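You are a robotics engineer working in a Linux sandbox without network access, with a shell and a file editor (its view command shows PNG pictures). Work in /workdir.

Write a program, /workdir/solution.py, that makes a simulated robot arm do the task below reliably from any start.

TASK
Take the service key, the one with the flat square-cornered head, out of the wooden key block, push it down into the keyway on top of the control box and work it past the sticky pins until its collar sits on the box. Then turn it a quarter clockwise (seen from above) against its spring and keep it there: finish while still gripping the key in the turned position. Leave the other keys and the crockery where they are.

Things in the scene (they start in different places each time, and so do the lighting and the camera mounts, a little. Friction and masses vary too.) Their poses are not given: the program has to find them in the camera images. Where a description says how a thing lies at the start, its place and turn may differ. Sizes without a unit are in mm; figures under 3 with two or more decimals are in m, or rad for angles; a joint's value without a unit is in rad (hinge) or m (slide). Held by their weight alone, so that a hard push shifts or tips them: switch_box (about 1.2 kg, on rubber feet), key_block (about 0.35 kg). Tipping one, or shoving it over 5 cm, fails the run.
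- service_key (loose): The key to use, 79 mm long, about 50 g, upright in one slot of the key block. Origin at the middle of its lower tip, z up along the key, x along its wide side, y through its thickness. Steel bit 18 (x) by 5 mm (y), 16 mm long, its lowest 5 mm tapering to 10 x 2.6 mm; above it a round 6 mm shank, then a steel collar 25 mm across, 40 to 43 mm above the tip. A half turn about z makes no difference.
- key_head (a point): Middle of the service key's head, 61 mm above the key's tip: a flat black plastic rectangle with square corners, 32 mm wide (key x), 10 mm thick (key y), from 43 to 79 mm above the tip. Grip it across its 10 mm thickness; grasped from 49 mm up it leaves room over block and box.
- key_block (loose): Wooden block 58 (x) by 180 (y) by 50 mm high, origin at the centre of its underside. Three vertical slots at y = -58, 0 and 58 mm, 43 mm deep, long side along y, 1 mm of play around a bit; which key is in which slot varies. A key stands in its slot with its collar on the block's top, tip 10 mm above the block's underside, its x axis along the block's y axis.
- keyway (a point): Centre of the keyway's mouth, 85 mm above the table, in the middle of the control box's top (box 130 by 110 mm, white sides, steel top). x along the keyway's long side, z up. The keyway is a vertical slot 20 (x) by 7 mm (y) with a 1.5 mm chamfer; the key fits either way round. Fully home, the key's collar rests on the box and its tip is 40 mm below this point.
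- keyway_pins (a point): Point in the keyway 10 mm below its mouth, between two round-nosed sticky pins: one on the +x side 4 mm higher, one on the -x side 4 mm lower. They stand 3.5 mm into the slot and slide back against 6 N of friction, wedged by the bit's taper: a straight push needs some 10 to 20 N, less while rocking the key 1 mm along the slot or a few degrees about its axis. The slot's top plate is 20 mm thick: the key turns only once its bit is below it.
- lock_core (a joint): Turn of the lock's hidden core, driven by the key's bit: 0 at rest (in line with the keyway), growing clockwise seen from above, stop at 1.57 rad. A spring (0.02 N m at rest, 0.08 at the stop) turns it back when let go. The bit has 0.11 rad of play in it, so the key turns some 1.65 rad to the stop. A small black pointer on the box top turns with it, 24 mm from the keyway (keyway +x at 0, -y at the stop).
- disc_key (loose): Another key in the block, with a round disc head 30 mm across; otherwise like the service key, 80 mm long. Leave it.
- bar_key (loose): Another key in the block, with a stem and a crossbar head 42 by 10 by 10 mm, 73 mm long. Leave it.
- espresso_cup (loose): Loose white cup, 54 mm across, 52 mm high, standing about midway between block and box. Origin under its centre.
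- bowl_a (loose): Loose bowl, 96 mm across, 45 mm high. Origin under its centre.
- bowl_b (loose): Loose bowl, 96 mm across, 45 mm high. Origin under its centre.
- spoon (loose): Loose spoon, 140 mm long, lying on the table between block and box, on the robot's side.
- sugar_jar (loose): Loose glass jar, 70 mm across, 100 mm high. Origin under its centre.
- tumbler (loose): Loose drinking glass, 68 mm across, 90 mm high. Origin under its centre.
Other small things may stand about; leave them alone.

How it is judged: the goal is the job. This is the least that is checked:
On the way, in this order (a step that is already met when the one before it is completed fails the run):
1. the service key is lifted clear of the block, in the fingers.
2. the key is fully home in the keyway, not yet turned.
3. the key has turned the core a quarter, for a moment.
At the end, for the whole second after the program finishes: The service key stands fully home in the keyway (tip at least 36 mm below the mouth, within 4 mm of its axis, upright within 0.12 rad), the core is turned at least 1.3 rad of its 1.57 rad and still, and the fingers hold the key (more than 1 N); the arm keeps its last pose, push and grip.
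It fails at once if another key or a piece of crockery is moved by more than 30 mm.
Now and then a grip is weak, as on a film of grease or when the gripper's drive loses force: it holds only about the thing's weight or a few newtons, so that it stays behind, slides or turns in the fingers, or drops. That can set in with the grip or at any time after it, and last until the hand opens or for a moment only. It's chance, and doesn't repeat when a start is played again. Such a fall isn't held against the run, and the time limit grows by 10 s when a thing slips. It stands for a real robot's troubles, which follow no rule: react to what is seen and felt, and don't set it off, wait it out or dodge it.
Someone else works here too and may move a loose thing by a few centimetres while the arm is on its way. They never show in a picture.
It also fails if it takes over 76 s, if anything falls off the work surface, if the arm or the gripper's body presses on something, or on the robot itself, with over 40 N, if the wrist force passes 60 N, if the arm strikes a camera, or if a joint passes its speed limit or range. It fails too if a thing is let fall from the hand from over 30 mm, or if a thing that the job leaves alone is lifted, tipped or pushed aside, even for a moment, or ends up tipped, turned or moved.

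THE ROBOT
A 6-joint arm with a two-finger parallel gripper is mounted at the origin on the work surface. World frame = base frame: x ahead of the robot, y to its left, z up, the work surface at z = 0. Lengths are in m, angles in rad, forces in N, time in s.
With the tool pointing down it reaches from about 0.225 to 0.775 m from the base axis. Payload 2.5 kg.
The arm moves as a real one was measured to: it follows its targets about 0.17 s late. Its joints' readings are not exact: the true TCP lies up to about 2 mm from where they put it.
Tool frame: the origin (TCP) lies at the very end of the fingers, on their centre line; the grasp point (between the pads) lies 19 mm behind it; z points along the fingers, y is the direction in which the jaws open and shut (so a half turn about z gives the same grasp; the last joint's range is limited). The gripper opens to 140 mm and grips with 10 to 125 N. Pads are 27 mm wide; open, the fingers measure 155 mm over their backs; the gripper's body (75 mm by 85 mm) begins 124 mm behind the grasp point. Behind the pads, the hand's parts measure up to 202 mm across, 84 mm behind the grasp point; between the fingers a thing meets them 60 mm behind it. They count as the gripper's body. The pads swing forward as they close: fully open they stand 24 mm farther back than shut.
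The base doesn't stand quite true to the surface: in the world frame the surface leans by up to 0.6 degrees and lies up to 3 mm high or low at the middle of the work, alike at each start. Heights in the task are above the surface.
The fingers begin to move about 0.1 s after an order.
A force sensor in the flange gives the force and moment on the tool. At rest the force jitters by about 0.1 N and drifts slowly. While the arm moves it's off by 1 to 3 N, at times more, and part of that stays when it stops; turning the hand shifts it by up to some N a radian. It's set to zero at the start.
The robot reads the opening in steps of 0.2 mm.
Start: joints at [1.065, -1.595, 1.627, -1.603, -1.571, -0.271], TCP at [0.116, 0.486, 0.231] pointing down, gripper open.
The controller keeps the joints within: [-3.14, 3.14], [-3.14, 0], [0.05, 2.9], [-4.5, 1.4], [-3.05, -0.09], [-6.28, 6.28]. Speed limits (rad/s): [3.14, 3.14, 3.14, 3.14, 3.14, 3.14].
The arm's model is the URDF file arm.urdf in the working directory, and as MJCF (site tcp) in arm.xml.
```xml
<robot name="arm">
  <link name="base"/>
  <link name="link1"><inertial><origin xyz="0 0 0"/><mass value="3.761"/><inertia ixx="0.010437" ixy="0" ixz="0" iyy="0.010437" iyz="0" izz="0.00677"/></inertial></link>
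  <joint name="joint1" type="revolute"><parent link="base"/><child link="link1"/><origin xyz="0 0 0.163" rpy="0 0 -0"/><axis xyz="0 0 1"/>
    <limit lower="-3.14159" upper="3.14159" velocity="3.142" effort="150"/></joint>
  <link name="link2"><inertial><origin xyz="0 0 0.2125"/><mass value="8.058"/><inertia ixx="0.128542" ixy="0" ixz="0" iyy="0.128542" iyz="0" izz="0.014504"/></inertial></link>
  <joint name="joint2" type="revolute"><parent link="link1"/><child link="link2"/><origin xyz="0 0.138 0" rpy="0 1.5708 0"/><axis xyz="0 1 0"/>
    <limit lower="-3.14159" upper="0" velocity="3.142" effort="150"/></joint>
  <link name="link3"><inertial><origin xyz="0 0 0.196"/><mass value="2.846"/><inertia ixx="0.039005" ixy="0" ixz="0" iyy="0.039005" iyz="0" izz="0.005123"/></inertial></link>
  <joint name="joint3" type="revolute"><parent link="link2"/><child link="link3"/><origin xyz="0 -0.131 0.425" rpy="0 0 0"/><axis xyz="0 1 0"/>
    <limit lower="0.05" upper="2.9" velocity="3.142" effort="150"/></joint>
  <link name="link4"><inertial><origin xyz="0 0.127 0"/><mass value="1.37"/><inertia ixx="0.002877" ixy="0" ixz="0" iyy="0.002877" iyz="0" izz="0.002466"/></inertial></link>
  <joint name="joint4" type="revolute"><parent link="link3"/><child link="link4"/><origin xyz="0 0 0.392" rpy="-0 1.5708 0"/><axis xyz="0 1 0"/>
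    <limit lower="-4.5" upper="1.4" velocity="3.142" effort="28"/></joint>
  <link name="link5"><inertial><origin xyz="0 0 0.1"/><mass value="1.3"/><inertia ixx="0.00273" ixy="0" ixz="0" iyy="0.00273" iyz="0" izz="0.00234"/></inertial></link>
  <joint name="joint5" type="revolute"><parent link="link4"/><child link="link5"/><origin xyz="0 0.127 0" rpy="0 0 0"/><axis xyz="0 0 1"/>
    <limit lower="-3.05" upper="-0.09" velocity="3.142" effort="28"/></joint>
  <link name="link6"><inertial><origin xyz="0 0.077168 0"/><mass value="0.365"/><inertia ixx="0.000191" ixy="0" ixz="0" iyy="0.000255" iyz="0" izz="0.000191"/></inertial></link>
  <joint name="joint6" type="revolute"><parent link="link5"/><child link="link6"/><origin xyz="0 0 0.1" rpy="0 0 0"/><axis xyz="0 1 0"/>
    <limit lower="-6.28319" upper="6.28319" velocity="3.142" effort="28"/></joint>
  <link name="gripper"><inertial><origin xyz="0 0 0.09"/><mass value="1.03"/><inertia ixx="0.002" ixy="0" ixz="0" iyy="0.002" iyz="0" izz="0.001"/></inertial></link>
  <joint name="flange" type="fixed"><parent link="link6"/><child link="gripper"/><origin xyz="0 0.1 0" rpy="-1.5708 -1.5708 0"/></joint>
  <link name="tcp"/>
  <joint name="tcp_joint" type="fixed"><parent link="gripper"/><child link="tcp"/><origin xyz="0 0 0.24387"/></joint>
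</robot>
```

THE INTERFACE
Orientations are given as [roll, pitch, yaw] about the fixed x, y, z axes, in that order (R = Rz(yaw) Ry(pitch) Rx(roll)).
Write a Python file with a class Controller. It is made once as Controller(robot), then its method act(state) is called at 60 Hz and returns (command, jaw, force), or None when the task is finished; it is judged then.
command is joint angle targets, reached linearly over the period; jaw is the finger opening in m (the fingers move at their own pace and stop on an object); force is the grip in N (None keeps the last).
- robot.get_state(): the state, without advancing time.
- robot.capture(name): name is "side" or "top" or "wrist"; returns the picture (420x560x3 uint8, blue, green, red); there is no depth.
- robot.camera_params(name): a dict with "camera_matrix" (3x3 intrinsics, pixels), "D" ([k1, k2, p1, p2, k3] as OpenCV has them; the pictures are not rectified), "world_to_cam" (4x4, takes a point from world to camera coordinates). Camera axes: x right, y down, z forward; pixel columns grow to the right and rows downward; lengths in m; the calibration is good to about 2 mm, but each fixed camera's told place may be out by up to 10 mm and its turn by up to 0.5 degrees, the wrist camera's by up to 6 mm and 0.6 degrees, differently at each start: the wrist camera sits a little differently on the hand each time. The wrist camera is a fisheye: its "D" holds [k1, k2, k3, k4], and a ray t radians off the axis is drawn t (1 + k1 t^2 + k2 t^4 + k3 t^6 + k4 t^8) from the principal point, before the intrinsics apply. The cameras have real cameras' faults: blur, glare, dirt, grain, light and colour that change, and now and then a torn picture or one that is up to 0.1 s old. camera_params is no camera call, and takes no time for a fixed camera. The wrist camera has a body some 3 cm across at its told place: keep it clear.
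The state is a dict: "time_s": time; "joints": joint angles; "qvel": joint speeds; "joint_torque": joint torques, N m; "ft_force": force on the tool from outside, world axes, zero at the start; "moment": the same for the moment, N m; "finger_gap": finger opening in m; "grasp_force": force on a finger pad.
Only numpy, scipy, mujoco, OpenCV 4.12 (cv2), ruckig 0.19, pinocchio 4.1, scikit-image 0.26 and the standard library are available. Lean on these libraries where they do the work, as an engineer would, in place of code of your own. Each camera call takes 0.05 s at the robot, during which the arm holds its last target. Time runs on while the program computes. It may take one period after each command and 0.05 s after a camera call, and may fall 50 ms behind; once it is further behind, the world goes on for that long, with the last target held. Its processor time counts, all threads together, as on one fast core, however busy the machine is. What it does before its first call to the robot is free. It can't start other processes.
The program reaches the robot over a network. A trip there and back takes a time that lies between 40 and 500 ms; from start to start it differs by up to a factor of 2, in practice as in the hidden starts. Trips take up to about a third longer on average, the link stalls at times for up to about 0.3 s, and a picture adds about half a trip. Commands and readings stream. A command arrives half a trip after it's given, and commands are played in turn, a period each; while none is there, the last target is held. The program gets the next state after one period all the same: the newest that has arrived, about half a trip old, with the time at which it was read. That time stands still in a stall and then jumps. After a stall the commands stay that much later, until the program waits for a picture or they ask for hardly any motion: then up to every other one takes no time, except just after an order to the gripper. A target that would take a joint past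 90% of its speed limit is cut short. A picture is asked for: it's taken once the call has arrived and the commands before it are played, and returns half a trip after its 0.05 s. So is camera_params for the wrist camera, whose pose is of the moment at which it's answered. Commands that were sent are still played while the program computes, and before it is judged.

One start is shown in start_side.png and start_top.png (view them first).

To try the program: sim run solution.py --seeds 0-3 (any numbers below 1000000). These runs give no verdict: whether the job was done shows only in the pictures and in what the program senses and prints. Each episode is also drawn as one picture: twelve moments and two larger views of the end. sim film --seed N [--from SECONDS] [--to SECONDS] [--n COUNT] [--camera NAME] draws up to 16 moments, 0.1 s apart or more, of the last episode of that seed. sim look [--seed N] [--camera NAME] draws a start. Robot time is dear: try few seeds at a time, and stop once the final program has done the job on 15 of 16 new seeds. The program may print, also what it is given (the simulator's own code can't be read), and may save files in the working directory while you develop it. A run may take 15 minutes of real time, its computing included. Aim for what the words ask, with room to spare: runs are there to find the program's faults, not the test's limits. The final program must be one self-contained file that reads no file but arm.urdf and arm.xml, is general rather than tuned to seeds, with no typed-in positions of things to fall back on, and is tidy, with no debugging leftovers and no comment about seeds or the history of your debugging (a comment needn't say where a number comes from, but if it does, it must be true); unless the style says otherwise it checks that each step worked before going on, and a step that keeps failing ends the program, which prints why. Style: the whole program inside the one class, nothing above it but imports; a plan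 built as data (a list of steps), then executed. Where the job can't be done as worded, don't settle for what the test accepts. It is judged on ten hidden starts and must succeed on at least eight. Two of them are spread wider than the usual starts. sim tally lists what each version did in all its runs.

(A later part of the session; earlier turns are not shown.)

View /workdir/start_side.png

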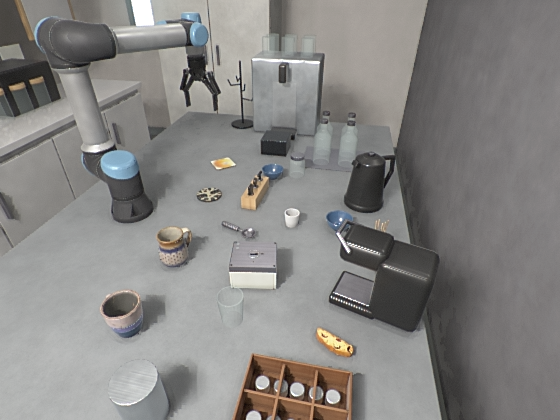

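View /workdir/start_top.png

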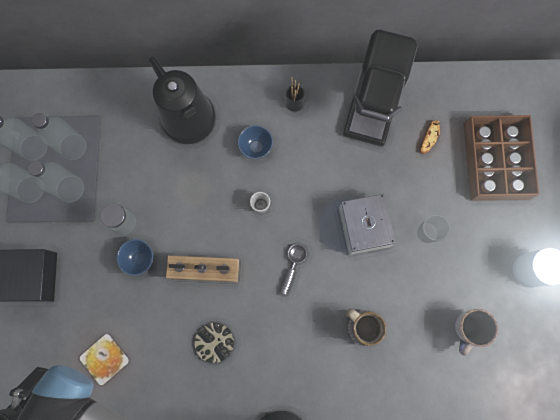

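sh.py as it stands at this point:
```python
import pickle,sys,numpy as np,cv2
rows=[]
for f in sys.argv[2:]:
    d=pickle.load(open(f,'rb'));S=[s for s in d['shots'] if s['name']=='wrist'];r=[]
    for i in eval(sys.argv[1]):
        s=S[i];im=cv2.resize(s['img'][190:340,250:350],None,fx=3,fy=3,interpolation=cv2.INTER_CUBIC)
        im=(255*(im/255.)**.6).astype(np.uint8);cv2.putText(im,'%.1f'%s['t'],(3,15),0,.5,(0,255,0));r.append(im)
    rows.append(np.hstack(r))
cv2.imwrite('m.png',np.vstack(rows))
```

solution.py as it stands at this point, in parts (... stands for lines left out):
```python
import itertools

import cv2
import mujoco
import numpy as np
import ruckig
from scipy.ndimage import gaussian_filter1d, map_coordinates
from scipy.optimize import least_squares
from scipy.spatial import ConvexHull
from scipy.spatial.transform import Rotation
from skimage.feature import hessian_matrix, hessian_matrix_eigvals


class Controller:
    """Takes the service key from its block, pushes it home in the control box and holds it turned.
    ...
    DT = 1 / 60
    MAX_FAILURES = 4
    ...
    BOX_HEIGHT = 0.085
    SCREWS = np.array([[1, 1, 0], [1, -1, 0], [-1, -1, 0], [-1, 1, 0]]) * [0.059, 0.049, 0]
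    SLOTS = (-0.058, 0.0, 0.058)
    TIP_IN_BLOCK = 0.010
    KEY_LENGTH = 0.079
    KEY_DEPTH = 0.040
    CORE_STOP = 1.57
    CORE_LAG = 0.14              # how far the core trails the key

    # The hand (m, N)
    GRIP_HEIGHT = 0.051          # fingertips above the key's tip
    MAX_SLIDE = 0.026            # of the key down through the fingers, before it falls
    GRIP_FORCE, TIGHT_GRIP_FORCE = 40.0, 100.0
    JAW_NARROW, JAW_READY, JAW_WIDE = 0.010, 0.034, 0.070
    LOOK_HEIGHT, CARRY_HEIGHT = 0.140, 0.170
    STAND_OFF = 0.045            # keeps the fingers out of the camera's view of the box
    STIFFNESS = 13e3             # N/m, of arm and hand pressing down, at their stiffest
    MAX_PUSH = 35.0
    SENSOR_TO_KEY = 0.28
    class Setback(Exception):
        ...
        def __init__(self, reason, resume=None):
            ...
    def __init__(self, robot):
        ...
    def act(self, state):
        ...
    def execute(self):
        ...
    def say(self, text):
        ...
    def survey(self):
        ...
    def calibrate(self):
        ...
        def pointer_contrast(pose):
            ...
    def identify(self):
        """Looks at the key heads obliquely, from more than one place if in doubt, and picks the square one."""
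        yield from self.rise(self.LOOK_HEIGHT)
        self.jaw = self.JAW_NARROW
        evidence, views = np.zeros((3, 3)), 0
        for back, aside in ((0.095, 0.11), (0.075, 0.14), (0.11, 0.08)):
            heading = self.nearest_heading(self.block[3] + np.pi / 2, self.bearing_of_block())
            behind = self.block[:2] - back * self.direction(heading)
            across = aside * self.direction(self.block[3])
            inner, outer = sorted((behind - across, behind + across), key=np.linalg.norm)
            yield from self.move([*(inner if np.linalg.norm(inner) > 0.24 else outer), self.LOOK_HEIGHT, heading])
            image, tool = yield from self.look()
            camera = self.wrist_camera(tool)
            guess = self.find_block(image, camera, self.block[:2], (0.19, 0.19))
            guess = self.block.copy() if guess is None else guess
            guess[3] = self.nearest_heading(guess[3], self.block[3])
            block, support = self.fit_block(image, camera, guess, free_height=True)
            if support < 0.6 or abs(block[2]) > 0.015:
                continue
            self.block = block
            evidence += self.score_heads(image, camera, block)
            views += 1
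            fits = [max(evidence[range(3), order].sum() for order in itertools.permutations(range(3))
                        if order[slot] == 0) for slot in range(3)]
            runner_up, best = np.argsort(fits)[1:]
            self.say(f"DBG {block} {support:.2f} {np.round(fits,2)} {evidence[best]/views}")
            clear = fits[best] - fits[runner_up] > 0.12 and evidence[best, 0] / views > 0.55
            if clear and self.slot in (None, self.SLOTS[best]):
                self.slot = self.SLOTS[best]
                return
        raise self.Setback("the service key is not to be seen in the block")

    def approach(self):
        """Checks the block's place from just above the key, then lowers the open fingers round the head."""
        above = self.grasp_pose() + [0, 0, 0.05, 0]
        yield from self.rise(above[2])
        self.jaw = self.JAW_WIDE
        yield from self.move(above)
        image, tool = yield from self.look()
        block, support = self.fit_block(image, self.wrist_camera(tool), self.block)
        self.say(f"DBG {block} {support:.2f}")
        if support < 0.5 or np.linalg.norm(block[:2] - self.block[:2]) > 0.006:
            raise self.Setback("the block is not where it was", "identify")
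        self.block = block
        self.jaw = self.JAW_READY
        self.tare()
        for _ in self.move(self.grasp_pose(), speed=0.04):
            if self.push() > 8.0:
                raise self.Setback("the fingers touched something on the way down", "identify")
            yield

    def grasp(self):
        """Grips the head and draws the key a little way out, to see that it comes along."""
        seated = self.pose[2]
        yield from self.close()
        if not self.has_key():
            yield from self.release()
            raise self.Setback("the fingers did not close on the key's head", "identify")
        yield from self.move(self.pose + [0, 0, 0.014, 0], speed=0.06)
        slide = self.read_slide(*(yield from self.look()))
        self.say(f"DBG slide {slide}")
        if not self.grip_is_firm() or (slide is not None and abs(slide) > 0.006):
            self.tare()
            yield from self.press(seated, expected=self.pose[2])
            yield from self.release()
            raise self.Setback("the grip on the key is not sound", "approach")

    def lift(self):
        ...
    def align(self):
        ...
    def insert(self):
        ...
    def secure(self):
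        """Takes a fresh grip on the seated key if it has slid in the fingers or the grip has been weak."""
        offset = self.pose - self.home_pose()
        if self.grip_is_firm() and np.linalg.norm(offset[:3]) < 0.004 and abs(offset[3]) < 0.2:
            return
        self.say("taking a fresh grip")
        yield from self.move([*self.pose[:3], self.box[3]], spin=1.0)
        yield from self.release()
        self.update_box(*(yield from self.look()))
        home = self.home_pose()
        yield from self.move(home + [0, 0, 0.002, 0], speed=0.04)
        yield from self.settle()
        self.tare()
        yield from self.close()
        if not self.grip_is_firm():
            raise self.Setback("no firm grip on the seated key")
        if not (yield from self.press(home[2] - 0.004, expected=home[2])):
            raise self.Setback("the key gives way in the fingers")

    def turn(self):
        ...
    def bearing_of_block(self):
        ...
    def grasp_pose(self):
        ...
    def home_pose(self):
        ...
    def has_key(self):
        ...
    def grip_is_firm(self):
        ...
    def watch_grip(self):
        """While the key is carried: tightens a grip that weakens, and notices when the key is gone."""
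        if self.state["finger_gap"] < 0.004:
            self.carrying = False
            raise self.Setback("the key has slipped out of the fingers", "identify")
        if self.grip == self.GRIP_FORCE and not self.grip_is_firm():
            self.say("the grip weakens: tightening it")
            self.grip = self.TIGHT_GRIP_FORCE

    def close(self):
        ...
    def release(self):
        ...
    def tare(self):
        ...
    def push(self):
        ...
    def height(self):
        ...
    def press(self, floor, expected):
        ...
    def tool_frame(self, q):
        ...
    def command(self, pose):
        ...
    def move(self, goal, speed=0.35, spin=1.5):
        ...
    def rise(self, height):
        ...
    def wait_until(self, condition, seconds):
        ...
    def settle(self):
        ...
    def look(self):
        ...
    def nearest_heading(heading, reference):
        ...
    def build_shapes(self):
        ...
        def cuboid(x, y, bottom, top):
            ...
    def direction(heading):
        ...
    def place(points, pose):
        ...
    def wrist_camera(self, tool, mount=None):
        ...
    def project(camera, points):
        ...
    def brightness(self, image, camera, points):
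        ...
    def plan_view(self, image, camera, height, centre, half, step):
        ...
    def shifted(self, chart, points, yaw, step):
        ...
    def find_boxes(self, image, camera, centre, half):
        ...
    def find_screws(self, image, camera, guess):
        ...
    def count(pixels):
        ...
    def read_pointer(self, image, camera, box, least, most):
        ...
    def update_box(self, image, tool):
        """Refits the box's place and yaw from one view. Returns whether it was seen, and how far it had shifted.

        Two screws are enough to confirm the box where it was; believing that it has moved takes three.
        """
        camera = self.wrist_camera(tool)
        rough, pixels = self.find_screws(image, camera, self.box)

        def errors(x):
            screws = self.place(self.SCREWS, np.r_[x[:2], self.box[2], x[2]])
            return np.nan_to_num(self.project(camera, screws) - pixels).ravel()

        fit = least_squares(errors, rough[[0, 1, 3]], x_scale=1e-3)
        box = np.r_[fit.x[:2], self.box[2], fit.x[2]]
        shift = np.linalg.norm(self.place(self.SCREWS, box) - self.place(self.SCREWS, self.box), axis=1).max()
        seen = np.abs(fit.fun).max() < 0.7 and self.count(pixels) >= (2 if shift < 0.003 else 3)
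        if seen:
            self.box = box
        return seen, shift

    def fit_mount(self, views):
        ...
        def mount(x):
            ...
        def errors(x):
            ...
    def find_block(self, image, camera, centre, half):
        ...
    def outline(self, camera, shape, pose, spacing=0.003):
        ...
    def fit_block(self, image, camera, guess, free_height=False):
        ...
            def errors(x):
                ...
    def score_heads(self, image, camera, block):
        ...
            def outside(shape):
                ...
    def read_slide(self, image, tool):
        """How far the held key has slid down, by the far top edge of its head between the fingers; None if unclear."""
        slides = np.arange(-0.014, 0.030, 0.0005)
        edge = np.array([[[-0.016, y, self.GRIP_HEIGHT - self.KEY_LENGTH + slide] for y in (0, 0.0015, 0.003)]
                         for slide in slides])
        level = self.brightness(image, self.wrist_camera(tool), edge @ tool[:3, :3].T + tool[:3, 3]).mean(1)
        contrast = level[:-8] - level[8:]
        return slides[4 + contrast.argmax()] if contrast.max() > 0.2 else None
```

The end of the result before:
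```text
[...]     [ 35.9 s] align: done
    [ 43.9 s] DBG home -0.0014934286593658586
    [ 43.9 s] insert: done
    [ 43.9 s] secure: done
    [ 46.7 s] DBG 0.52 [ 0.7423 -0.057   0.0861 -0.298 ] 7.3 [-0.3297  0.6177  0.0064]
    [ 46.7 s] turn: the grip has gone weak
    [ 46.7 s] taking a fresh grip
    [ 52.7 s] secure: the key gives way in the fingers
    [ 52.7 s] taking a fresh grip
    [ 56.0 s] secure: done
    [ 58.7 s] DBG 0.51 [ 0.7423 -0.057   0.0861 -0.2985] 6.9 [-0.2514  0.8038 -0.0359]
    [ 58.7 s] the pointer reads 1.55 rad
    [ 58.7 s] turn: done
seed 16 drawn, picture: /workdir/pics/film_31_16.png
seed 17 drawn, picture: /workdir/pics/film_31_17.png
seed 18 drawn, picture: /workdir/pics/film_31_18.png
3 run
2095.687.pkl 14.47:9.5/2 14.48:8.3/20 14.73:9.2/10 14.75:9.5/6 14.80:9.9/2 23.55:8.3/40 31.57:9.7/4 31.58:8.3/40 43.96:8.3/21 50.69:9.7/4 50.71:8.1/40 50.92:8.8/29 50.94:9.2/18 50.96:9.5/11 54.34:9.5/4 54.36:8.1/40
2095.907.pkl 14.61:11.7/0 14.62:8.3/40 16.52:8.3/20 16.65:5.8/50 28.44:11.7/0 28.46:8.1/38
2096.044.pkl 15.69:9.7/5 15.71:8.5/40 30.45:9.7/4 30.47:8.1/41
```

```bash
cd /workdir; python3 sh.py '[4,5,6,7,8,9]' data/r_1799222095.687.pkl; cp m.png m0.png; python3 - <<'E'
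import pickle,cv2,numpy as np
from solution import Controller
d=pickle.load(open('/workdir/data/r_1799222096.044.pkl','rb'));c=Controller(None);r=[]
for i in (6,7):
    s=d['shots'][i];c.lens=s['lens'];c.mount=s['mount'];cam=c.wrist_camera(c.tool_frame(s['st']['joints']));b=d['shots'][i+1]['block']
    P,_=c.outline(cam,c.block_shape,b);u=c.project(cam,c.place(P,b));im=cv2.resize(s['img'],None,fx=4,fy=4,interpolation=cv2.INTER_CUBIC)
    for v in u: cv2.circle(im,tuple(np.round(v*4+1.5).astype(int)),1,(0,255,0),-1)
    m=(u.mean(0)*4).astype(int);r.append(im[m[1]-400:m[1]+400,m[0]-450:m[0]+450])
cv2.imwrite('m.png',np.vstack([cv2.imread('m0.png'),np.hstack(r)]))
E
```

View /workdir/m.png

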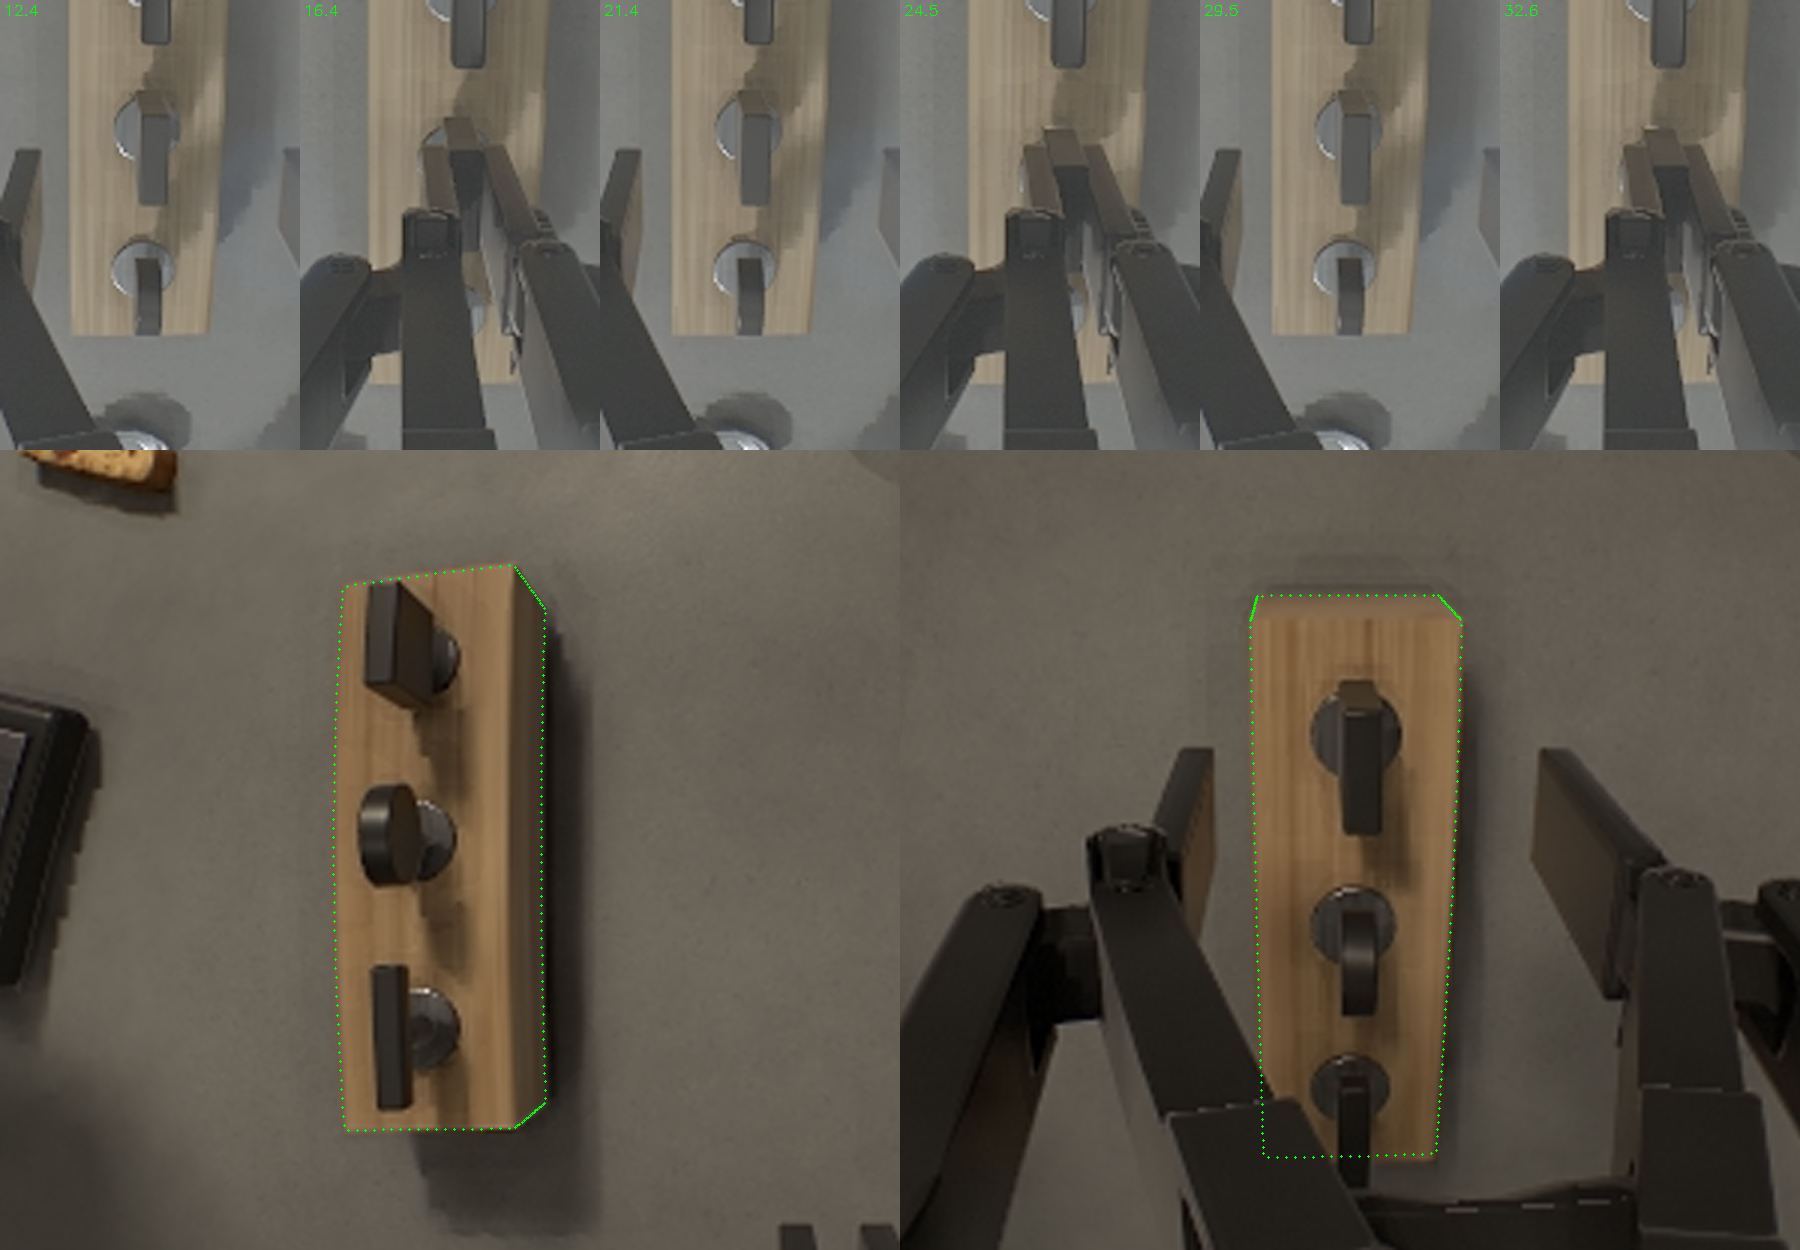

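```bash
cd /workdir; cat > a2.py <<'E'
import pickle,glob,numpy as np
from solution import Controller
np.set_printoptions(precision=2,suppress=True,linewidth=190)
for f in sorted(glob.glob('old/r_*.pkl')+glob.glob('data/r_*.pkl'))[4:]:
    d=pickle.load(open(f,'rb'));c=Controller(None);S=d['shots']
    for i,s in enumerate(S[:-1]):
        T=c.tool_frame(s['st']['joints'])
        if s['name']=='wrist' and s['st']['finger_gap']>.06:
            c.lens=s['lens'];c.mount=s['mount'];cam=c.wrist_camera(T);b=S[i+1]['block'];ax=np.r_[-np.sin(b[3]),np.cos(b[3]),0,0]
            k=int(np.argmin([np.linalg.norm((b+y*ax)[:2]-T[:2,3]) for y in c.SLOTS]));o=[]
            for dy in (0,-.035,-.025,-.016,.016,.025,.035):
                p,sup=c.fit_block(s['img'],cam,b+dy*ax);sc=c.score_heads(s['img'],cam,p)[k,0]
                o.append('%s%.2f/%.2f'%('*' if np.linalg.norm((p-b-dy*ax)[:2])>.006 else ' ',sup,sc))
            print(f[-12:],*o);break
E
python3 a2.py
```

```text
1082.728.pkl *0.57/0.67 *0.35/0.19 *0.35/0.19 *0.57/0.67 *0.57/0.67 *0.57/0.67 *0.57/0.67
1082.744.pkl  0.00/-0.19  0.00/-0.05  0.00/-0.05  0.00/-0.13  0.00/-0.21  0.00/-0.10  0.00/-0.17
1082.749.pkl *0.17/0.23 *0.16/0.30 *0.19/0.01 *0.17/0.23 *0.18/0.02 *0.18/0.02 *0.18/0.02
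1462.454.pkl  0.83/0.80 *0.62/0.01 *0.62/0.16 *0.83/0.80 *0.83/0.80 *0.58/0.18 *0.58/0.18
1462.455.pkl  0.85/0.88 *0.52/0.04 *0.85/0.88 *0.85/0.88 *0.85/0.88 *0.85/0.88 *0.64/0.37
1462.531.pkl  0.88/0.83 *0.63/0.28 *0.64/0.38 *0.88/0.83 *0.88/0.83 *0.60/0.38 *0.60/0.38
1462.548.pkl  0.98/0.82 *0.61/0.30 *0.61/0.30 *0.98/0.82 *0.98/0.82 *0.59/0.16 *0.59/0.16
1563.660.pkl  0.90/0.81 *0.63/0.05 *0.65/0.30 *0.90/0.81 *0.90/0.81 *0.60/0.33 *0.60/0.33
1565.037.pkl  0.88/0.86 *0.59/0.06 *0.59/0.06 *0.88/0.86 *0.88/0.86 *0.65/0.06 *0.64/0.01
1568.610.pkl  0.89/0.84 *0.59/0.22 *0.59/0.22 *0.89/0.84 *0.89/0.84 *0.65/0.34 *0.64/-0.01
1580.722.pkl  0.88/0.69 *0.61/0.38 *0.63/0.38 *0.88/0.69 *0.88/0.69 *0.61/0.25  0.61/0.25
1855.395.pkl *0.63/-0.07 *0.54/0.40 *0.54/0.40 *0.54/0.40 *0.90/0.78 *0.90/0.78 *0.90/0.78
1855.544.pkl  0.88/0.80  0.64/-0.15 *0.64/-0.15 *0.88/0.80 *0.88/0.80 *0.61/0.11  0.61/0.11
1855.579.pkl  0.88/0.78 *0.62/0.07 *0.59/0.05 *0.88/0.78 *0.88/0.78 *0.61/0.20 *0.61/0.20
1855.659.pkl  0.85/0.86 *0.62/0.53 *0.85/0.86 *0.85/0.86 *0.85/0.86  0.52/-0.18 *0.49/-0.17
```

```bash
cd /workdir; cat > edit4.py <<'E'
s=open('solution.py').read()
def rep(a,b):
    global s
    assert a in s,a
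    s=s.replace(a,b)
s=''.join(l for l in s.splitlines(True) if 'DBG' not in l)
rep('''        block, support = self.fit_block(image, self.wrist_camera(tool), self.block)
        if support < 0.5 or np.linalg.norm''','''        camera = self.wrist_camera(tool)
        block, support = self.fit_block(image, camera, self.block)
        head_match = self.score_heads(image, camera, block)[self.SLOTS.index(self.slot), 0]
        if support < 0.45 or head_match < 0.5 or np.linalg.norm''')
rep("if support < 0.6 or abs(block[2])","if support < 0.5 or abs(block[2])")
rep("abs(slide) > 0.006","slide > 0.006")
rep("GRIP_HEIGHT = 0.051","GRIP_HEIGHT = 0.052")
rep("MAX_SLIDE = 0.026","MAX_SLIDE = 0.025")
rep("40.0, 100.0","40.0, 80.0")
rep('self.state["finger_gap"] < 0.004','self.state["finger_gap"] < 0.002')
rep("np.linalg.norm(offset[:3]) < 0.004","np.linalg.norm(offset[:3]) < 0.0045")
rep('''        return slides[4 + contrast.argmax()] if contrast.max() > 0.2 else None
''','''        steps, _ = find_peaks(contrast, height=max(0.15, 0.5 * contrast.max()))
        return slides[4 + steps[-1]] if len(steps) else None  # any step beyond the head's own is background
''')
rep("from scipy.spatial import ConvexHull","from scipy.signal import find_peaks\nfrom scipy.spatial import ConvexHull")
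open('solution.py','w').write(s)
E
python3 edit4.py; cat > a3.py <<'E'
import pickle,glob,numpy as np
from solution import Controller
for f in sorted(glob.glob('old/r_*.pkl')+glob.glob('data/r_*.pkl')):
    d=pickle.load(open(f,'rb'));c=Controller(None);c.GRIP_HEIGHT=.051;o=[]
    for i,s in enumerate(d['shots']):
        if s['name']=='wrist' and s['st']['grasp_force']>1:
            c.lens=s['lens'];c.mount=s['mount'];v=c.read_slide(s['img'],c.tool_frame(s['st']['joints']));o.append(None if v is None else round(float(v)*1e3,1))
    print(f[-12:],o)
E
python3 a3.py; cat solution.py; awk 'length>120' solution.py
```

```text
2095.687.pkl [12.0, 0.0, 0.0, -1.5, -1.5, 4.0]
2095.907.pkl [13.0, 11.0, 3.0]
2096.044.pkl [1.0, 1.0, 6.5]
1082.641.pkl [19.0, 13.0, -0.5, -0.5, -0.5, -0.5, -0.5]
1082.728.pkl [-1.5, -1.5, -1.5, -2.0, -1.5, 6.0, -1.5]
1082.744.pkl [2.0, 2.0, 0.0, 0.0, 6.0, 0.0, 19.0]
1082.749.pkl [2.0, 2.0, 0.0, 0.0, 0.0, 0.0, 0.0]
1462.454.pkl [1.0, 1.5, 1.5]
1462.455.pkl [3.0, 3.0, 3.0]
1462.531.pkl [-1.0, -0.5, 5.5]
1462.548.pkl [-0.5, -0.5, -0.5]
1563.660.pkl [1.5, 1.5, 1.5]
1565.037.pkl [0.0, 0.0, 0.0]
1568.610.pkl [-0.5, -0.5, -0.5]
1580.722.pkl [0.0, 0.0, 5.5]
1855.395.pkl [-1.0, 9.0, 13.5, 9.0, -1.0, 15.0, 9.0, 9.0, -1.0]
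1855.544.pkl [14.0, 14.0, 14.0, 4.0]
1855.579.pkl [0.5, 6.5, 6.5, 6.5, 6.5, 6.5, 0.5]
1855.659.pkl [2.5]
import itertools

import cv2
import mujoco
import numpy as np
import ruckig
from scipy.ndimage import gaussian_filter1d, map_coordinates
from scipy.optimize import least_squares
from scipy.signal import find_peaks
from scipy.spatial import ConvexHull
from scipy.spatial.transform import Rotation
from skimage.feature import hessian_matrix, hessian_matrix_eigvals


class Controller:
    """Takes the service key from its block, pushes it home in the control box and holds it turned.

    Poses are [x, y, z, yaw]. The hand always points down; its yaw is the heading of its camera side.
    Steps are generators that yield once per control period and raise Setback when a check fails.
    """

    DT = 1 / 60
    MAX_FAILURES = 4

    # The things (m, rad)
    BOX_HEIGHT = 0.085
    SCREWS = np.array([[1, 1, 0], [1, -1, 0], [-1, -1, 0], [-1, 1, 0]]) * [0.059, 0.049, 0]
    SLOTS = (-0.058, 0.0, 0.058)
    TIP_IN_BLOCK = 0.010
    KEY_LENGTH = 0.079
    KEY_DEPTH = 0.040
    CORE_STOP = 1.57
    CORE_LAG = 0.14              # how far the core trails the key

    # The hand (m, N)
    GRIP_HEIGHT = 0.052          # fingertips above the key's tip
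    MAX_SLIDE = 0.025            # of the key down through the fingers, before it falls
    GRIP_FORCE, TIGHT_GRIP_FORCE = 40.0, 80.0
    JAW_NARROW, JAW_READY, JAW_WIDE = 0.010, 0.034, 0.070
    LOOK_HEIGHT, CARRY_HEIGHT = 0.140, 0.170
    STAND_OFF = 0.045            # keeps the fingers out of the camera's view of the box
    STIFFNESS = 13e3             # N/m, of arm and hand pressing down, at their stiffest
    MAX_PUSH = 35.0
    SENSOR_TO_KEY = 0.28

    class Setback(Exception):
        """A step did not work. The plan goes on from the step named `resume` (default: the same one)."""

        def __init__(self, reason, resume=None):
            super().__init__(reason)
            self.resume = resume

    def __init__(self, robot):
        self.robot = robot
        self.model = mujoco.MjModel.from_xml_path("arm.xml")
        self.data = mujoco.MjData(self.model)
        self.build_shapes()
        self.plan = [
            ("survey", self.survey),
            ("calibrate", self.calibrate),
            ("identify", self.identify),
            ("approach", self.approach),
            ("grasp", self.grasp),
            ("lift", self.lift),
            ("align", self.align),
            ("insert", self.insert),
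            ("secure", self.secure),
            ("turn", self.turn),
        ]
        self.jaw, self.grip = self.JAW_NARROW, self.GRIP_FORCE
        self.carrying = False
        self.slot = None
        self.searches = itertools.cycle((0.0, 0.0, 0.006, -0.006))  # offsets along the keyway, try by try
        self.program = self.execute()

    def act(self, state):
        self.state = state
        try:
            next(self.program)
        except StopIteration:
            return None
        return self.q, self.jaw, self.grip

    def execute(self):
        """Runs the plan, going back after a setback and giving up on a step that keeps failing."""
        self.q = np.array(self.state["joints"])
        tool = self.tool_frame(self.q)
        self.pose = np.r_[tool[:3, 3], np.arctan2(tool[1, 0], tool[0, 0])]
        self.lens = self.robot.camera_params("wrist")
        self.mount = self.told_mount = np.linalg.inv(self.lens["world_to_cam"] @ tool)
        names = [name for name, _ in self.plan]
        failures = dict.fromkeys(names, 0)
        index = 0
        while index < len(self.plan):
            name, step = self.plan[index]
            try:
                yield from step()
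                self.say(f"{name}: done")
                index += 1
            except self.Setback as setback:
                failures[name] += 1
                self.say(f"{name}: {setback}")
                if failures[name] >= self.MAX_FAILURES:
                    self.say(f"giving up, because '{name}' keeps failing: {setback}")
                    return
                index = names.index(setback.resume or name)

    def say(self, text):
        print(f"[{self.state['time_s']:5.1f} s] {text}")

    # ------------------------------------------------------------------ steps

    def survey(self):
        """Finds block and box roughly in the top picture."""
        yield
        image, camera = self.robot.capture("top"), self.robot.camera_params("top")
        within_reach = (0.52, 0.0), (0.34, 0.56)
        self.block = self.find_block(image, camera, *within_reach)
        if self.block is None:
            raise self.Setback("no key block in the top picture")
        self.box_guesses = self.find_boxes(image, camera, *within_reach)

    def calibrate(self):
        """Looks at the box's screws from three sides, which gives the camera's true mount and the box's pose."""
        self.box = self.box_guesses[0]
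        last = self.nearest_heading(self.box[3] + np.pi / 2, self.bearing_of_block())
        views = []
        for heading in last - np.sign(last) * np.array([np.pi, np.pi / 2, 0]):
            yield from self.move([*self.box[:2] - self.STAND_OFF * self.direction(heading), self.CARRY_HEIGHT, heading])
            for _ in range(2):
                image, tool = yield from self.look()
                rough, pixels = self.find_screws(image, self.wrist_camera(tool), self.box)
                if self.count(pixels) >= 3:
                    break
            else:
                if not views:
                    self.box_guesses.append(self.box_guesses.pop(0))
                raise self.Setback("the box's screws are not in sight")
            self.box = self.box_guesses[0] = rough
            views.append((image, tool, pixels))
        mount, box, error = self.fit_mount(views)
        if error > 0.3:
            raise self.Setback(f"the views of the box disagree by {error:.1f} pixels")
        self.mount = mount

        # The screws look the same after a half turn; the pointer tells which way the box faces.
        def pointer_contrast(pose):
            return sum(self.read_pointer(image, self.wrist_camera(tool), pose, -0.1, 0.1)[1] for image, tool, _ in views)

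        self.box = max(box, box + [0, 0, 0, np.pi if box[3] < 0 else -np.pi], key=pointer_contrast)

    def identify(self):
        """Looks at the key heads obliquely, from more than one place if in doubt, and picks the square one."""
        yield from self.rise(self.LOOK_HEIGHT)
        self.jaw = self.JAW_NARROW
        evidence, views = np.zeros((3, 3)), 0
        for back, aside in ((0.095, 0.11), (0.075, 0.14), (0.11, 0.08)):
            heading = self.nearest_heading(self.block[3] + np.pi / 2, self.bearing_of_block())
            behind = self.block[:2] - back * self.direction(heading)
            across = aside * self.direction(self.block[3])
            inner, outer = sorted((behind - across, behind + across), key=np.linalg.norm)
            yield from self.move([*(inner if np.linalg.norm(inner) > 0.24 else outer), self.LOOK_HEIGHT, heading])
            image, tool = yield from self.look()
            camera = self.wrist_camera(tool)
            guess = self.find_block(image, camera, self.block[:2], (0.19, 0.19))
            guess = self.block.copy() if guess is None else guess
            guess[3] = self.nearest_heading(guess[3], self.block[3])
            block, support = self.fit_block(image, camera, guess, free_height=True)
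            if support < 0.5 or abs(block[2]) > 0.015:
                continue
            self.block = block
            evidence += self.score_heads(image, camera, block)
            views += 1
            fits = [max(evidence[range(3), order].sum() for order in itertools.permutations(range(3))
                        if order[slot] == 0) for slot in range(3)]
            runner_up, best = np.argsort(fits)[1:]
            clear = fits[best] - fits[runner_up] > 0.12 and evidence[best, 0] / views > 0.55
            if clear and self.slot in (None, self.SLOTS[best]):
                self.slot = self.SLOTS[best]
                return
        raise self.Setback("the service key is not to be seen in the block")

    def approach(self):
        """Checks the block's place from just above the key, then lowers the open fingers round the head."""
        above = self.grasp_pose() + [0, 0, 0.05, 0]
        yield from self.rise(above[2])
        self.jaw = self.JAW_WIDE
        yield from self.move(above)
        image, tool = yield from self.look()
        camera = self.wrist_camera(tool)
        block, support = self.fit_block(image, camera, self.block)
        head_match = self.score_heads(image, camera, block)[self.SLOTS.index(self.slot), 0]
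        if support < 0.45 or head_match < 0.5 or np.linalg.norm(block[:2] - self.block[:2]) > 0.006:
            raise self.Setback("the block is not where it was", "identify")
        self.block = block
        self.jaw = self.JAW_READY
        self.tare()
        for _ in self.move(self.grasp_pose(), speed=0.04):
            if self.push() > 8.0:
                raise self.Setback("the fingers touched something on the way down", "identify")
            yield

    def grasp(self):
        """Grips the head and draws the key a little way out, to see that it comes along."""
        seated = self.pose[2]
        yield from self.close()
        if not self.has_key():
            yield from self.release()
            raise self.Setback("the fingers did not close on the key's head", "identify")
        yield from self.move(self.pose + [0, 0, 0.014, 0], speed=0.06)
        slide = self.read_slide(*(yield from self.look()))
        if not self.grip_is_firm() or (slide is not None and slide > 0.006):
            self.tare()
            yield from self.press(seated, expected=self.pose[2])
            yield from self.release()
            raise self.Setback("the grip on the key is not sound", "approach")

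    def lift(self):
        """Draws the key straight up out of the block. From here on every period checks that it is still held."""
        self.carrying = True
        yield from self.rise(self.CARRY_HEIGHT)

    def align(self):
        """Carries the key over the keyway, and sees there whether the box or the key has shifted."""
        yield from self.rise(self.CARRY_HEIGHT)
        for stand_off in (0.0, self.STAND_OFF, 0.0):
            place = self.box[:2] - stand_off * self.direction(self.box[3])
            yield from self.move([*place, self.CARRY_HEIGHT, self.box[3]])
            image, tool = yield from self.look()
            seen, shift = self.update_box(image, tool)
            if seen and stand_off == 0 and shift < 0.003:
                self.slide = self.read_slide(image, tool)
                return
        raise self.Setback("the box cannot be located with the key in hand")

    def insert(self):
        """Pushes the key into the keyway and past the pins until its collar lands on the box."""
        home = self.home_pose()
        search = next(self.searches) * self.direction(home[3])
        slide = self.MAX_SLIDE if self.slide is None else max(self.slide, 0.0)
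        start = home + [*search, self.KEY_DEPTH + slide + 0.004, 0]
        yield from self.move(start, speed=0.1)
        yield from self.settle()
        self.tare()
        landed = yield from self.press(home[2] - 0.014, expected=home[2])
        if not landed:
            slide = self.read_slide(*(yield from self.look()))
            if slide is None or abs(self.height() - slide - home[2]) > 0.010:
                yield from self.move([*self.pose[:2], *start[2:]], speed=0.04)
                raise self.Setback("the key does not go home", "align")
        self.carrying = False

    def secure(self):
        """Takes a fresh grip on the seated key if it has slid in the fingers or the grip has been weak."""
        offset = self.pose - self.home_pose()
        if self.grip_is_firm() and np.linalg.norm(offset[:3]) < 0.0045 and abs(offset[3]) < 0.2:
            return
        self.say("taking a fresh grip")
        yield from self.move([*self.pose[:3], self.box[3]], spin=1.0)
        yield from self.release()
        self.update_box(*(yield from self.look()))
        home = self.home_pose()
        yield from self.move(home + [0, 0, 0.002, 0], speed=0.04)
        yield from self.settle()
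        self.tare()
        yield from self.close()
        if not self.grip_is_firm():
            raise self.Setback("no firm grip on the seated key")
        if not (yield from self.press(home[2] - 0.004, expected=home[2])):
            raise self.Setback("the key gives way in the fingers")

    def turn(self):
        """Turns the key clockwise until the pointer stands at the stop."""
        angle = self.CORE_STOP + self.CORE_LAG
        for _ in range(3):
            yield from self.move([*self.pose[:3], self.box[3] - angle], spin=1.0)
            image, tool = yield from self.look()
            self.update_box(image, tool)
            core, contrast = self.read_pointer(image, self.wrist_camera(tool), self.box, -0.2, 1.8)
            if not self.grip_is_firm():
                raise self.Setback("the grip has gone weak", "secure")
            if contrast < 0.1:
                raise self.Setback("the pointer cannot be read")
            self.say(f"the pointer reads {core:.2f} rad")
            if core > self.CORE_STOP - 0.06:
                return
            if core < self.CORE_STOP - 0.2:
                break
            angle += 0.04
        raise self.Setback("the core has not reached its stop", "secure")

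    def bearing_of_block(self):
        """From the box to the block. Looking that way keeps the hand over the low things between them."""
        return np.arctan2(self.block[1] - self.box[1], self.block[0] - self.box[0])

    def grasp_pose(self):
        """The hand's pose on the key while that stands in the block."""
        grip = self.place(np.array([0, self.slot, self.TIP_IN_BLOCK + self.GRIP_HEIGHT]), self.block)
        return np.r_[grip, self.nearest_heading(self.block[3] + np.pi / 2, self.pose[3])]

    def home_pose(self):
        """The hand's pose on the key when that is home and unturned, with the camera on the pointer's side."""
        return self.box + [0, 0, self.GRIP_HEIGHT - self.KEY_DEPTH, 0]

    # ------------------------------------------------------------------ touch
< truncated lines 325-466 >
...e slot."""
        def cuboid(x, y, bottom, top):
            return np.array(list(itertools.product((-x, x), (-y, y), (bottom, top))))

        angles = np.linspace(0, 2 * np.pi, 20, endpoint=False)
        circle = np.c_[np.cos(angles), np.sin(angles)]
        self.block_shape = cuboid(0.029, 0.090, 0, 0.050)
        self.collar_shape = np.array([[*(0.0125 * c), z] for c in circle for z in (0.050, 0.053)])
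        disc = np.array([[x, 0.015 * c, 0.075 + 0.015 * s] for c, s in circle for x in (-0.005, 0.005)])
        self.head_shapes = [
            [cuboid(0.005, 0.016, 0.053, 0.089)],
            [disc, cuboid(0.003, 0.003, 0.053, 0.062)],
            [cuboid(0.005, 0.021, 0.073, 0.083), cuboid(0.004, 0.004, 0.053, 0.073)],
        ]

    @staticmethod
    def direction(heading):
        return np.array([np.cos(heading), np.sin(heading)])

    @staticmethod
    def place(points, pose):
        c, s = np.cos(pose[3]), np.sin(pose[3])
        return points @ np.array([[c, s, 0], [-s, c, 0], [0, 0, 1]]) + pose[:3]

    def wrist_camera(self, tool, mount=None):
        return {**self.lens, "world_to_cam": np.linalg.inv(tool @ (self.mount if mount is None else mount))}

    @staticmethod
    def project(camera, points):
        frame, zero = camera["world_to_cam"], np.zeros(3)
        local = (points @ frame[:3, :3].T + frame[:3, 3]).reshape(-1, 1, 3)
        lens = cv2.fisheye if len(camera["D"]) == 4 else cv2
        pixels = lens.projectPoints(local, zero, zero, camera["camera_matrix"], camera["D"])[0]
        return pixels.reshape(points.shape[:-1] + (2,))

    def brightness(self, image, camera, points):
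        """The logarithm of the grey level where given points appear."""
        grey = np.log(cv2.cvtColor(image, cv2.COLOR_BGR2GRAY) + 10.0)
        return map_coordinates(grey.T, np.moveaxis(self.project(camera, points), -1, 0), order=1, mode="nearest")

    def plan_view(self, image, camera, height, centre, half, step):
        """Redraws a picture as a map of a level plane (columns along x); also returns the map's corner."""
        corner = np.subtract(centre, half)
        size = np.round(np.multiply(half, 2) / step / 8).astype(int)
        x, y = np.meshgrid(*[c + (8 * np.arange(n) + 3.5) * step for c, n in zip(corner, size)])
        pixels = self.project(camera, np.dstack([x, y, np.full_like(x, height)])).astype(np.float32)
        pixels = cv2.resize(pixels, None, fx=8, fy=8)
        return cv2.remap(image, pixels, None, cv2.INTER_LINEAR, borderMode=cv2.BORDER_REPLICATE), corner

    def shifted(self, chart, points, yaw, step):
        """For each place of a thing on a map: the map's mean under the thing's given points."""
        offsets = np.round(self.place(points, np.array([0, 0, 0, yaw])) / step).astype(int)
        return sum(np.roll(chart, (-dy, -dx), (0, 1)) for dx, dy, _ in offsets) / len(points)

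    # ------------------------------------------------------------------ seeing the box

    def find_boxes(self, image, camera, centre, half):
        """The likeliest poses of the box in a distant picture: four dots, a slot and straight rims."""
        step = 0.002
        grey = np.log(cv2.cvtColor(image, cv2.COLOR_BGR2GRAY).astype(np.float32) + 10)
        chart, corner = self.plan_view(grey, camera, self.BOX_HEIGHT, centre, half, step)
        curvature = hessian_matrix_eigvals(hessian_matrix(chart, 1.1, "nearest", use_gaussian_derivatives=False))[1]
        dots = cv2.dilate(np.sqrt(np.clip(curvature / 0.012, 0, 1)), np.ones((2, 2)))
        slot = np.clip((cv2.blur(chart, (15, 15)) - cv2.blur(chart, (3, 3))) / 0.15, 0, 1)
        slot = cv2.dilate(slot, np.ones((3, 3)))
        dy, dx = np.gradient(cv2.GaussianBlur(chart, (0, 0), 0.8))
        busy = cv2.blur(np.clip(np.hypot(dx, dy) / 0.03, 0, 1), (7, 7))
        plain = np.array([[x, y, 0] for x in (-0.04, 0, 0.04) for y in (-0.03, 0.03)])
        ends = np.array([[x, y, 0] for x in (-0.065, 0.065) for y in (-0.035, 0, 0.035)])
        sides = np.array([[x, y, 0] for x in (-0.04, 0, 0.04) for y in (-0.055, 0.055)])
        yaws, scores = np.radians(np.arange(-90, 90, 2)), []
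        for yaw in yaws:
            c, s = float(np.cos(yaw)), float(np.sin(yaw))
            rim = np.clip((abs(c * dx + s * dy) - abs(c * dy - s * dx)) / 0.03, -1, 1)
            rim = cv2.blur(rim, (3, 3))
            scores.append(self.shifted(dots, self.SCREWS, yaw, step) + 0.3 * slot
                          - 0.5 * self.shifted(busy, plain, yaw, step)
                          + 0.4 * (self.shifted(rim, ends, yaw, step) - self.shifted(rim, sides, yaw, step)))
        best, best_yaw = np.max(scores, 0), yaws[np.argmax(scores, 0)]
        boxes = []
        for _ in range(3):
            cell = cv2.minMaxLoc(best)[3]
            boxes.append(np.r_[corner + np.multiply(cell, step), self.BOX_HEIGHT, best_yaw[cell[::-1]]])
            cv2.circle(best, cell, round(0.05 / step), 0, -1)
        return boxes

    def find_screws(self, image, camera, guess):
        """Finds the box near a guess. Returns its rough pose and its screws' pixels (NaN where hidden)."""
        step = 0.0005
        grey = cv2.cvtColor(image, cv2.COLOR_BGR2GRAY).astype(np.float32)
        chart, corner = self.plan_view(grey, camera, guess[2], guess[:2], (0.15, 0.15), step)
        radius = np.hypot(*np.mgrid[-8:9, -8:9]) * step
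        screw = np.clip((radius - 0.0021) / 0.001, 0, 1).astype(np.float32)
        match = np.pad(cv2.matchTemplate(chart, screw, cv2.TM_CCOEFF_NORMED), 8)
        votes = cv2.dilate(np.clip(match, 0, 1) ** 4, np.ones((5, 5)))[::2, ::2]
        near = np.full_like(votes, -1)
        cv2.circle(near, (len(near) // 2,) * 2, round(0.06 / (2 * step)), 0, -1)
        options = []
        for yaw in guess[3] + np.arange(-0.36, 0.37, 0.02):
            _, score, _, cell = cv2.minMaxLoc(self.shifted(votes, self.SCREWS, yaw, 2 * step) + near)
            options.append((score, *(corner + np.multiply(cell, 2 * step)), guess[2], yaw))
        pose = np.array(max(options)[1:])
        pixels = np.full((4, 2), np.nan)
        for k, point in enumerate(self.place(self.SCREWS, pose)):
            col, row = np.round((point[:2] - corner) / step).astype(int) - 6
            _, score, _, (j, i) = cv2.minMaxLoc(match[row:row + 13, col:col + 13])
            if score > 0.75:
                col, row = col + j, row + i
                peak = [(a - c) / (2 * (a + c - 2 * b) - 1e-9)
                        for a, b, c in (match[row, col - 1:col + 2], match[row - 1:row + 2, col])]
                pixels[k] = self.project(camera, np.r_[corner + np.add((col, row), peak) * step, guess[2]])
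        return pose, pixels

    @staticmethod
    def count(pixels):
        return np.isfinite(pixels[:, 0]).sum()

    def read_pointer(self, image, camera, box, least, most):
        """The angle, clockwise from the keyway and within given bounds, of the dark pointer, and its contrast."""
        step, flank = 0.01, 14
        angles = np.arange(least - flank * step, most + flank * step, step)
        arc = np.array([[[r * np.cos(a), -r * np.sin(a), 0.001] for r in (0.022, 0.024, 0.026)] for a in angles])
        level = self.brightness(image, camera, self.place(arc, box)).mean(1)
        dip = gaussian_filter1d(np.minimum(level[:-2 * flank], level[2 * flank:]) - level[flank:-flank], 3)
        return angles[flank + dip.argmax()], dip.max()

    def update_box(self, image, tool):
        """Refits the box's place and yaw from one view. Returns whether it was seen, and how far it had shifted.

        Two screws are enough to confirm the box where it was; believing that it has moved takes three.
        """
        camera = self.wrist_camera(tool)
        rough, pixels = self.find_screws(image, camera, self.box)

        def errors(x):
            screws = self.place(self.SCREWS, np.r_[x[:2], self.box[2], x[2]])
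            return np.nan_to_num(self.project(camera, screws) - pixels).ravel()

        fit = least_squares(errors, rough[[0, 1, 3]], x_scale=1e-3)
        box = np.r_[fit.x[:2], self.box[2], fit.x[2]]
        shift = np.linalg.norm(self.place(self.SCREWS, box) - self.place(self.SCREWS, self.box), axis=1).max()
        seen = np.abs(fit.fun).max() < 0.7 and self.count(pixels) >= (2 if shift < 0.003 else 3)
        if seen:
            self.box = box
        return seen, shift

    def fit_mount(self, views):
        """Fits the camera's mount and the box's pose to all views at once; also returns the rms error (pixels)."""
        pixel_noise = 0.15
        spread = np.array([0.004] * 3 + [0.006] * 5)

        def mount(x):
            change = np.eye(4)
            change[:3, 3], change[:3, :3] = x[:3], Rotation.from_rotvec(x[3:6]).as_matrix()
            return self.told_mount @ change

        def errors(x):
            screws = self.place(Rotation.from_euler("xy", x[6:8]).apply(self.SCREWS), x[8:])
            seen = [self.project(self.wrist_camera(tool, mount(x)), screws) - pixels for _, tool, pixels in views]
            return np.r_[x[:8] / spread, (x[10] - self.BOX_HEIGHT) / 0.003, np.nan_to_num(seen).ravel() / pixel_noise]

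        fit = least_squares(errors, np.r_[np.zeros(8), self.box], x_scale=1e-3)
        return mount(fit.x), fit.x[8:], pixel_noise * np.sqrt(np.mean(fit.fun[9:] ** 2))

    # ------------------------------------------------------------------ seeing the block and the keys

    def find_block(self, image, camera, centre, half):
        """The rough pose of the wood-coloured patch most like the block in size and shape, or None."""
        step = 0.002
        smooth = cv2.GaussianBlur(image, (0, 0), 0.8).astype(np.float32) + 8
        warmth = np.log(smooth[..., 2] / smooth[..., 0])
        chart, corner = self.plan_view(warmth - np.median(warmth), camera, 0.04, centre, half, step)
        least, pose = 0.45, None
        for level in (0.1, 0.15, 0.22, 0.3, 0.4, 0.5):
            for patch in cv2.findContours(np.uint8(chart > level), cv2.RETR_EXTERNAL, cv2.CHAIN_APPROX_SIMPLE)[0]:
                cell, (width, length), angle = cv2.minAreaRect(patch)
                if width > length:
                    width, length, angle = length, width, angle + 90
                misfit = (abs(length * step / 0.185 - 1) + abs(width * step - 0.068) / 0.12
                          + 1 - cv2.contourArea(patch) / (width * length + 1))
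                if misfit < least:
                    least, pose = misfit, np.r_[corner + np.multiply(cell, step), 0, np.radians(angle)]
        return pose

    def outline(self, camera, shape, pose, spacing=0.003):
        """Points on the outline of a convex shape as a camera sees it, with the outline's direction there."""
        frame = camera["world_to_cam"]
        local = self.place(shape, pose) @ frame[:3, :3].T + frame[:3, 3]
        corners = shape[ConvexHull(local[:, :2] / local[:, 2:]).vertices]
        points, directions = [], []
        for start, edge in zip(corners, np.roll(corners, -1, 0) - corners):
            count = max(1, int(np.linalg.norm(edge) / spacing))
            points += [start + edge * (k + 0.5) / count for k in range(count)]
            directions += [edge / np.linalg.norm(edge)] * count
        return np.array(points), np.array(directions)

    def fit_block(self, image, camera, guess, free_height=False):
        """Fits the block's outline to the edge of the wood. Returns the pose and the share of outline found."""
        blue, _, red = cv2.split(image.astype(np.float32))
        wood = red - blue * np.median(red / (blue + 1))
        pose, free = guess.copy(), [0, 1, 2, 3] if free_height else [0, 1, 3]
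        for reach in (14, 7, 3, 2):
            points, directions = self.outline(camera, self.block_shape, pose)
            pixels = self.project(camera, self.place(points, pose))
            along = self.project(camera, self.place(points + 1e-4 * directions, pose)) - pixels
            outward = along[:, ::-1] * [1, -1] / np.linalg.norm(along, axis=1, keepdims=True)
            offsets = np.arange(-reach, reach + 0.1, 0.25)
            inner, outer = [map_coordinates(wood.T, pixels.T[..., None] + outward.T[..., None] * (offsets + side),
                                            order=1) for side in (-1, 1)]
            drop = inner - outer
            strength = drop.max(1)
            weights = np.clip(drop - 0.6 * strength[:, None], 0, None)
            weights *= abs(offsets - offsets[drop.argmax(1), None]) < 2
            edges = pixels + outward * (weights @ offsets / (weights.sum(1) + 1e-9))[:, None]
            clear = strength > max(3, 0.3 * np.percentile(strength, 75))
            if clear.sum() < 20:
                return pose, 0.0

            def errors(x):
                pose[free] = x
                return ((self.project(camera, self.place(points, pose)) - edges) * outward).sum(1)[clear]

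            fit = least_squares(errors, pose[free], loss="cauchy", f_scale=max(0.3, reach / 8), x_scale=1e-3)
            pose[free] = fit.x
        return pose, (abs(fit.fun) < 0.7).sum() / len(points)

    def score_heads(self, image, camera, block):
        """How well each head's dark shape (columns: service, disc, bar) matches each slot (rows)."""
        red = np.log(image[..., 2] + 10.0)
        scores = []
        for slot in self.SLOTS:
            pose = np.r_[self.place(np.array([0, slot, 0]), block), block[3]]
            middle = self.project(camera, pose[:3] + [0, 0, 0.07]).astype(int)
            pixels = np.mgrid[-36:37, -36:37].reshape(2, -1).T + middle

            def outside(shape):
                faces = ConvexHull(self.project(camera, self.place(shape, pose))).equations
                return (pixels @ faces[:, :2].T + faces[:, 2]).max(1)

            heads = np.array([np.min([outside(part) for part in head], 0) for head in self.head_shapes])
            used = (heads.min(0) < 2.5) & ((outside(self.collar_shape) > 1) | (heads.max(0) < 0))
            seen = map_coordinates(red.T, pixels[used].T, order=0, mode="nearest")
            scores.append([np.corrcoef(np.clip(head[used], -0.75, 0.75), seen)[0, 1] for head in heads])
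        return np.array(scores)

    def read_slide(self, image, tool):
        """How far the held key has slid down, by the far top edge of its head between the fingers; None if unclear."""
        slides = np.arange(-0.014, 0.030, 0.0005)
        edge = np.array([[[-0.016, y, self.GRIP_HEIGHT - self.KEY_LENGTH + slide] for y in (0, 0.0015, 0.003)]
                         for slide in slides])
        level = self.brightness(image, self.wrist_camera(tool), edge @ tool[:3, :3].T + tool[:3, 3]).mean(1)
        contrast = level[:-8] - level[8:]
        steps, _ = find_peaks(contrast, height=max(0.15, 0.5 * contrast.max()))
        return slides[4 + steps[-1]] if len(steps) else None  # any step beyond the head's own is background
            return sum(self.read_pointer(image, self.wrist_camera(tool), pose, -0.1, 0.1)[1] for image, tool, _ in views)
```

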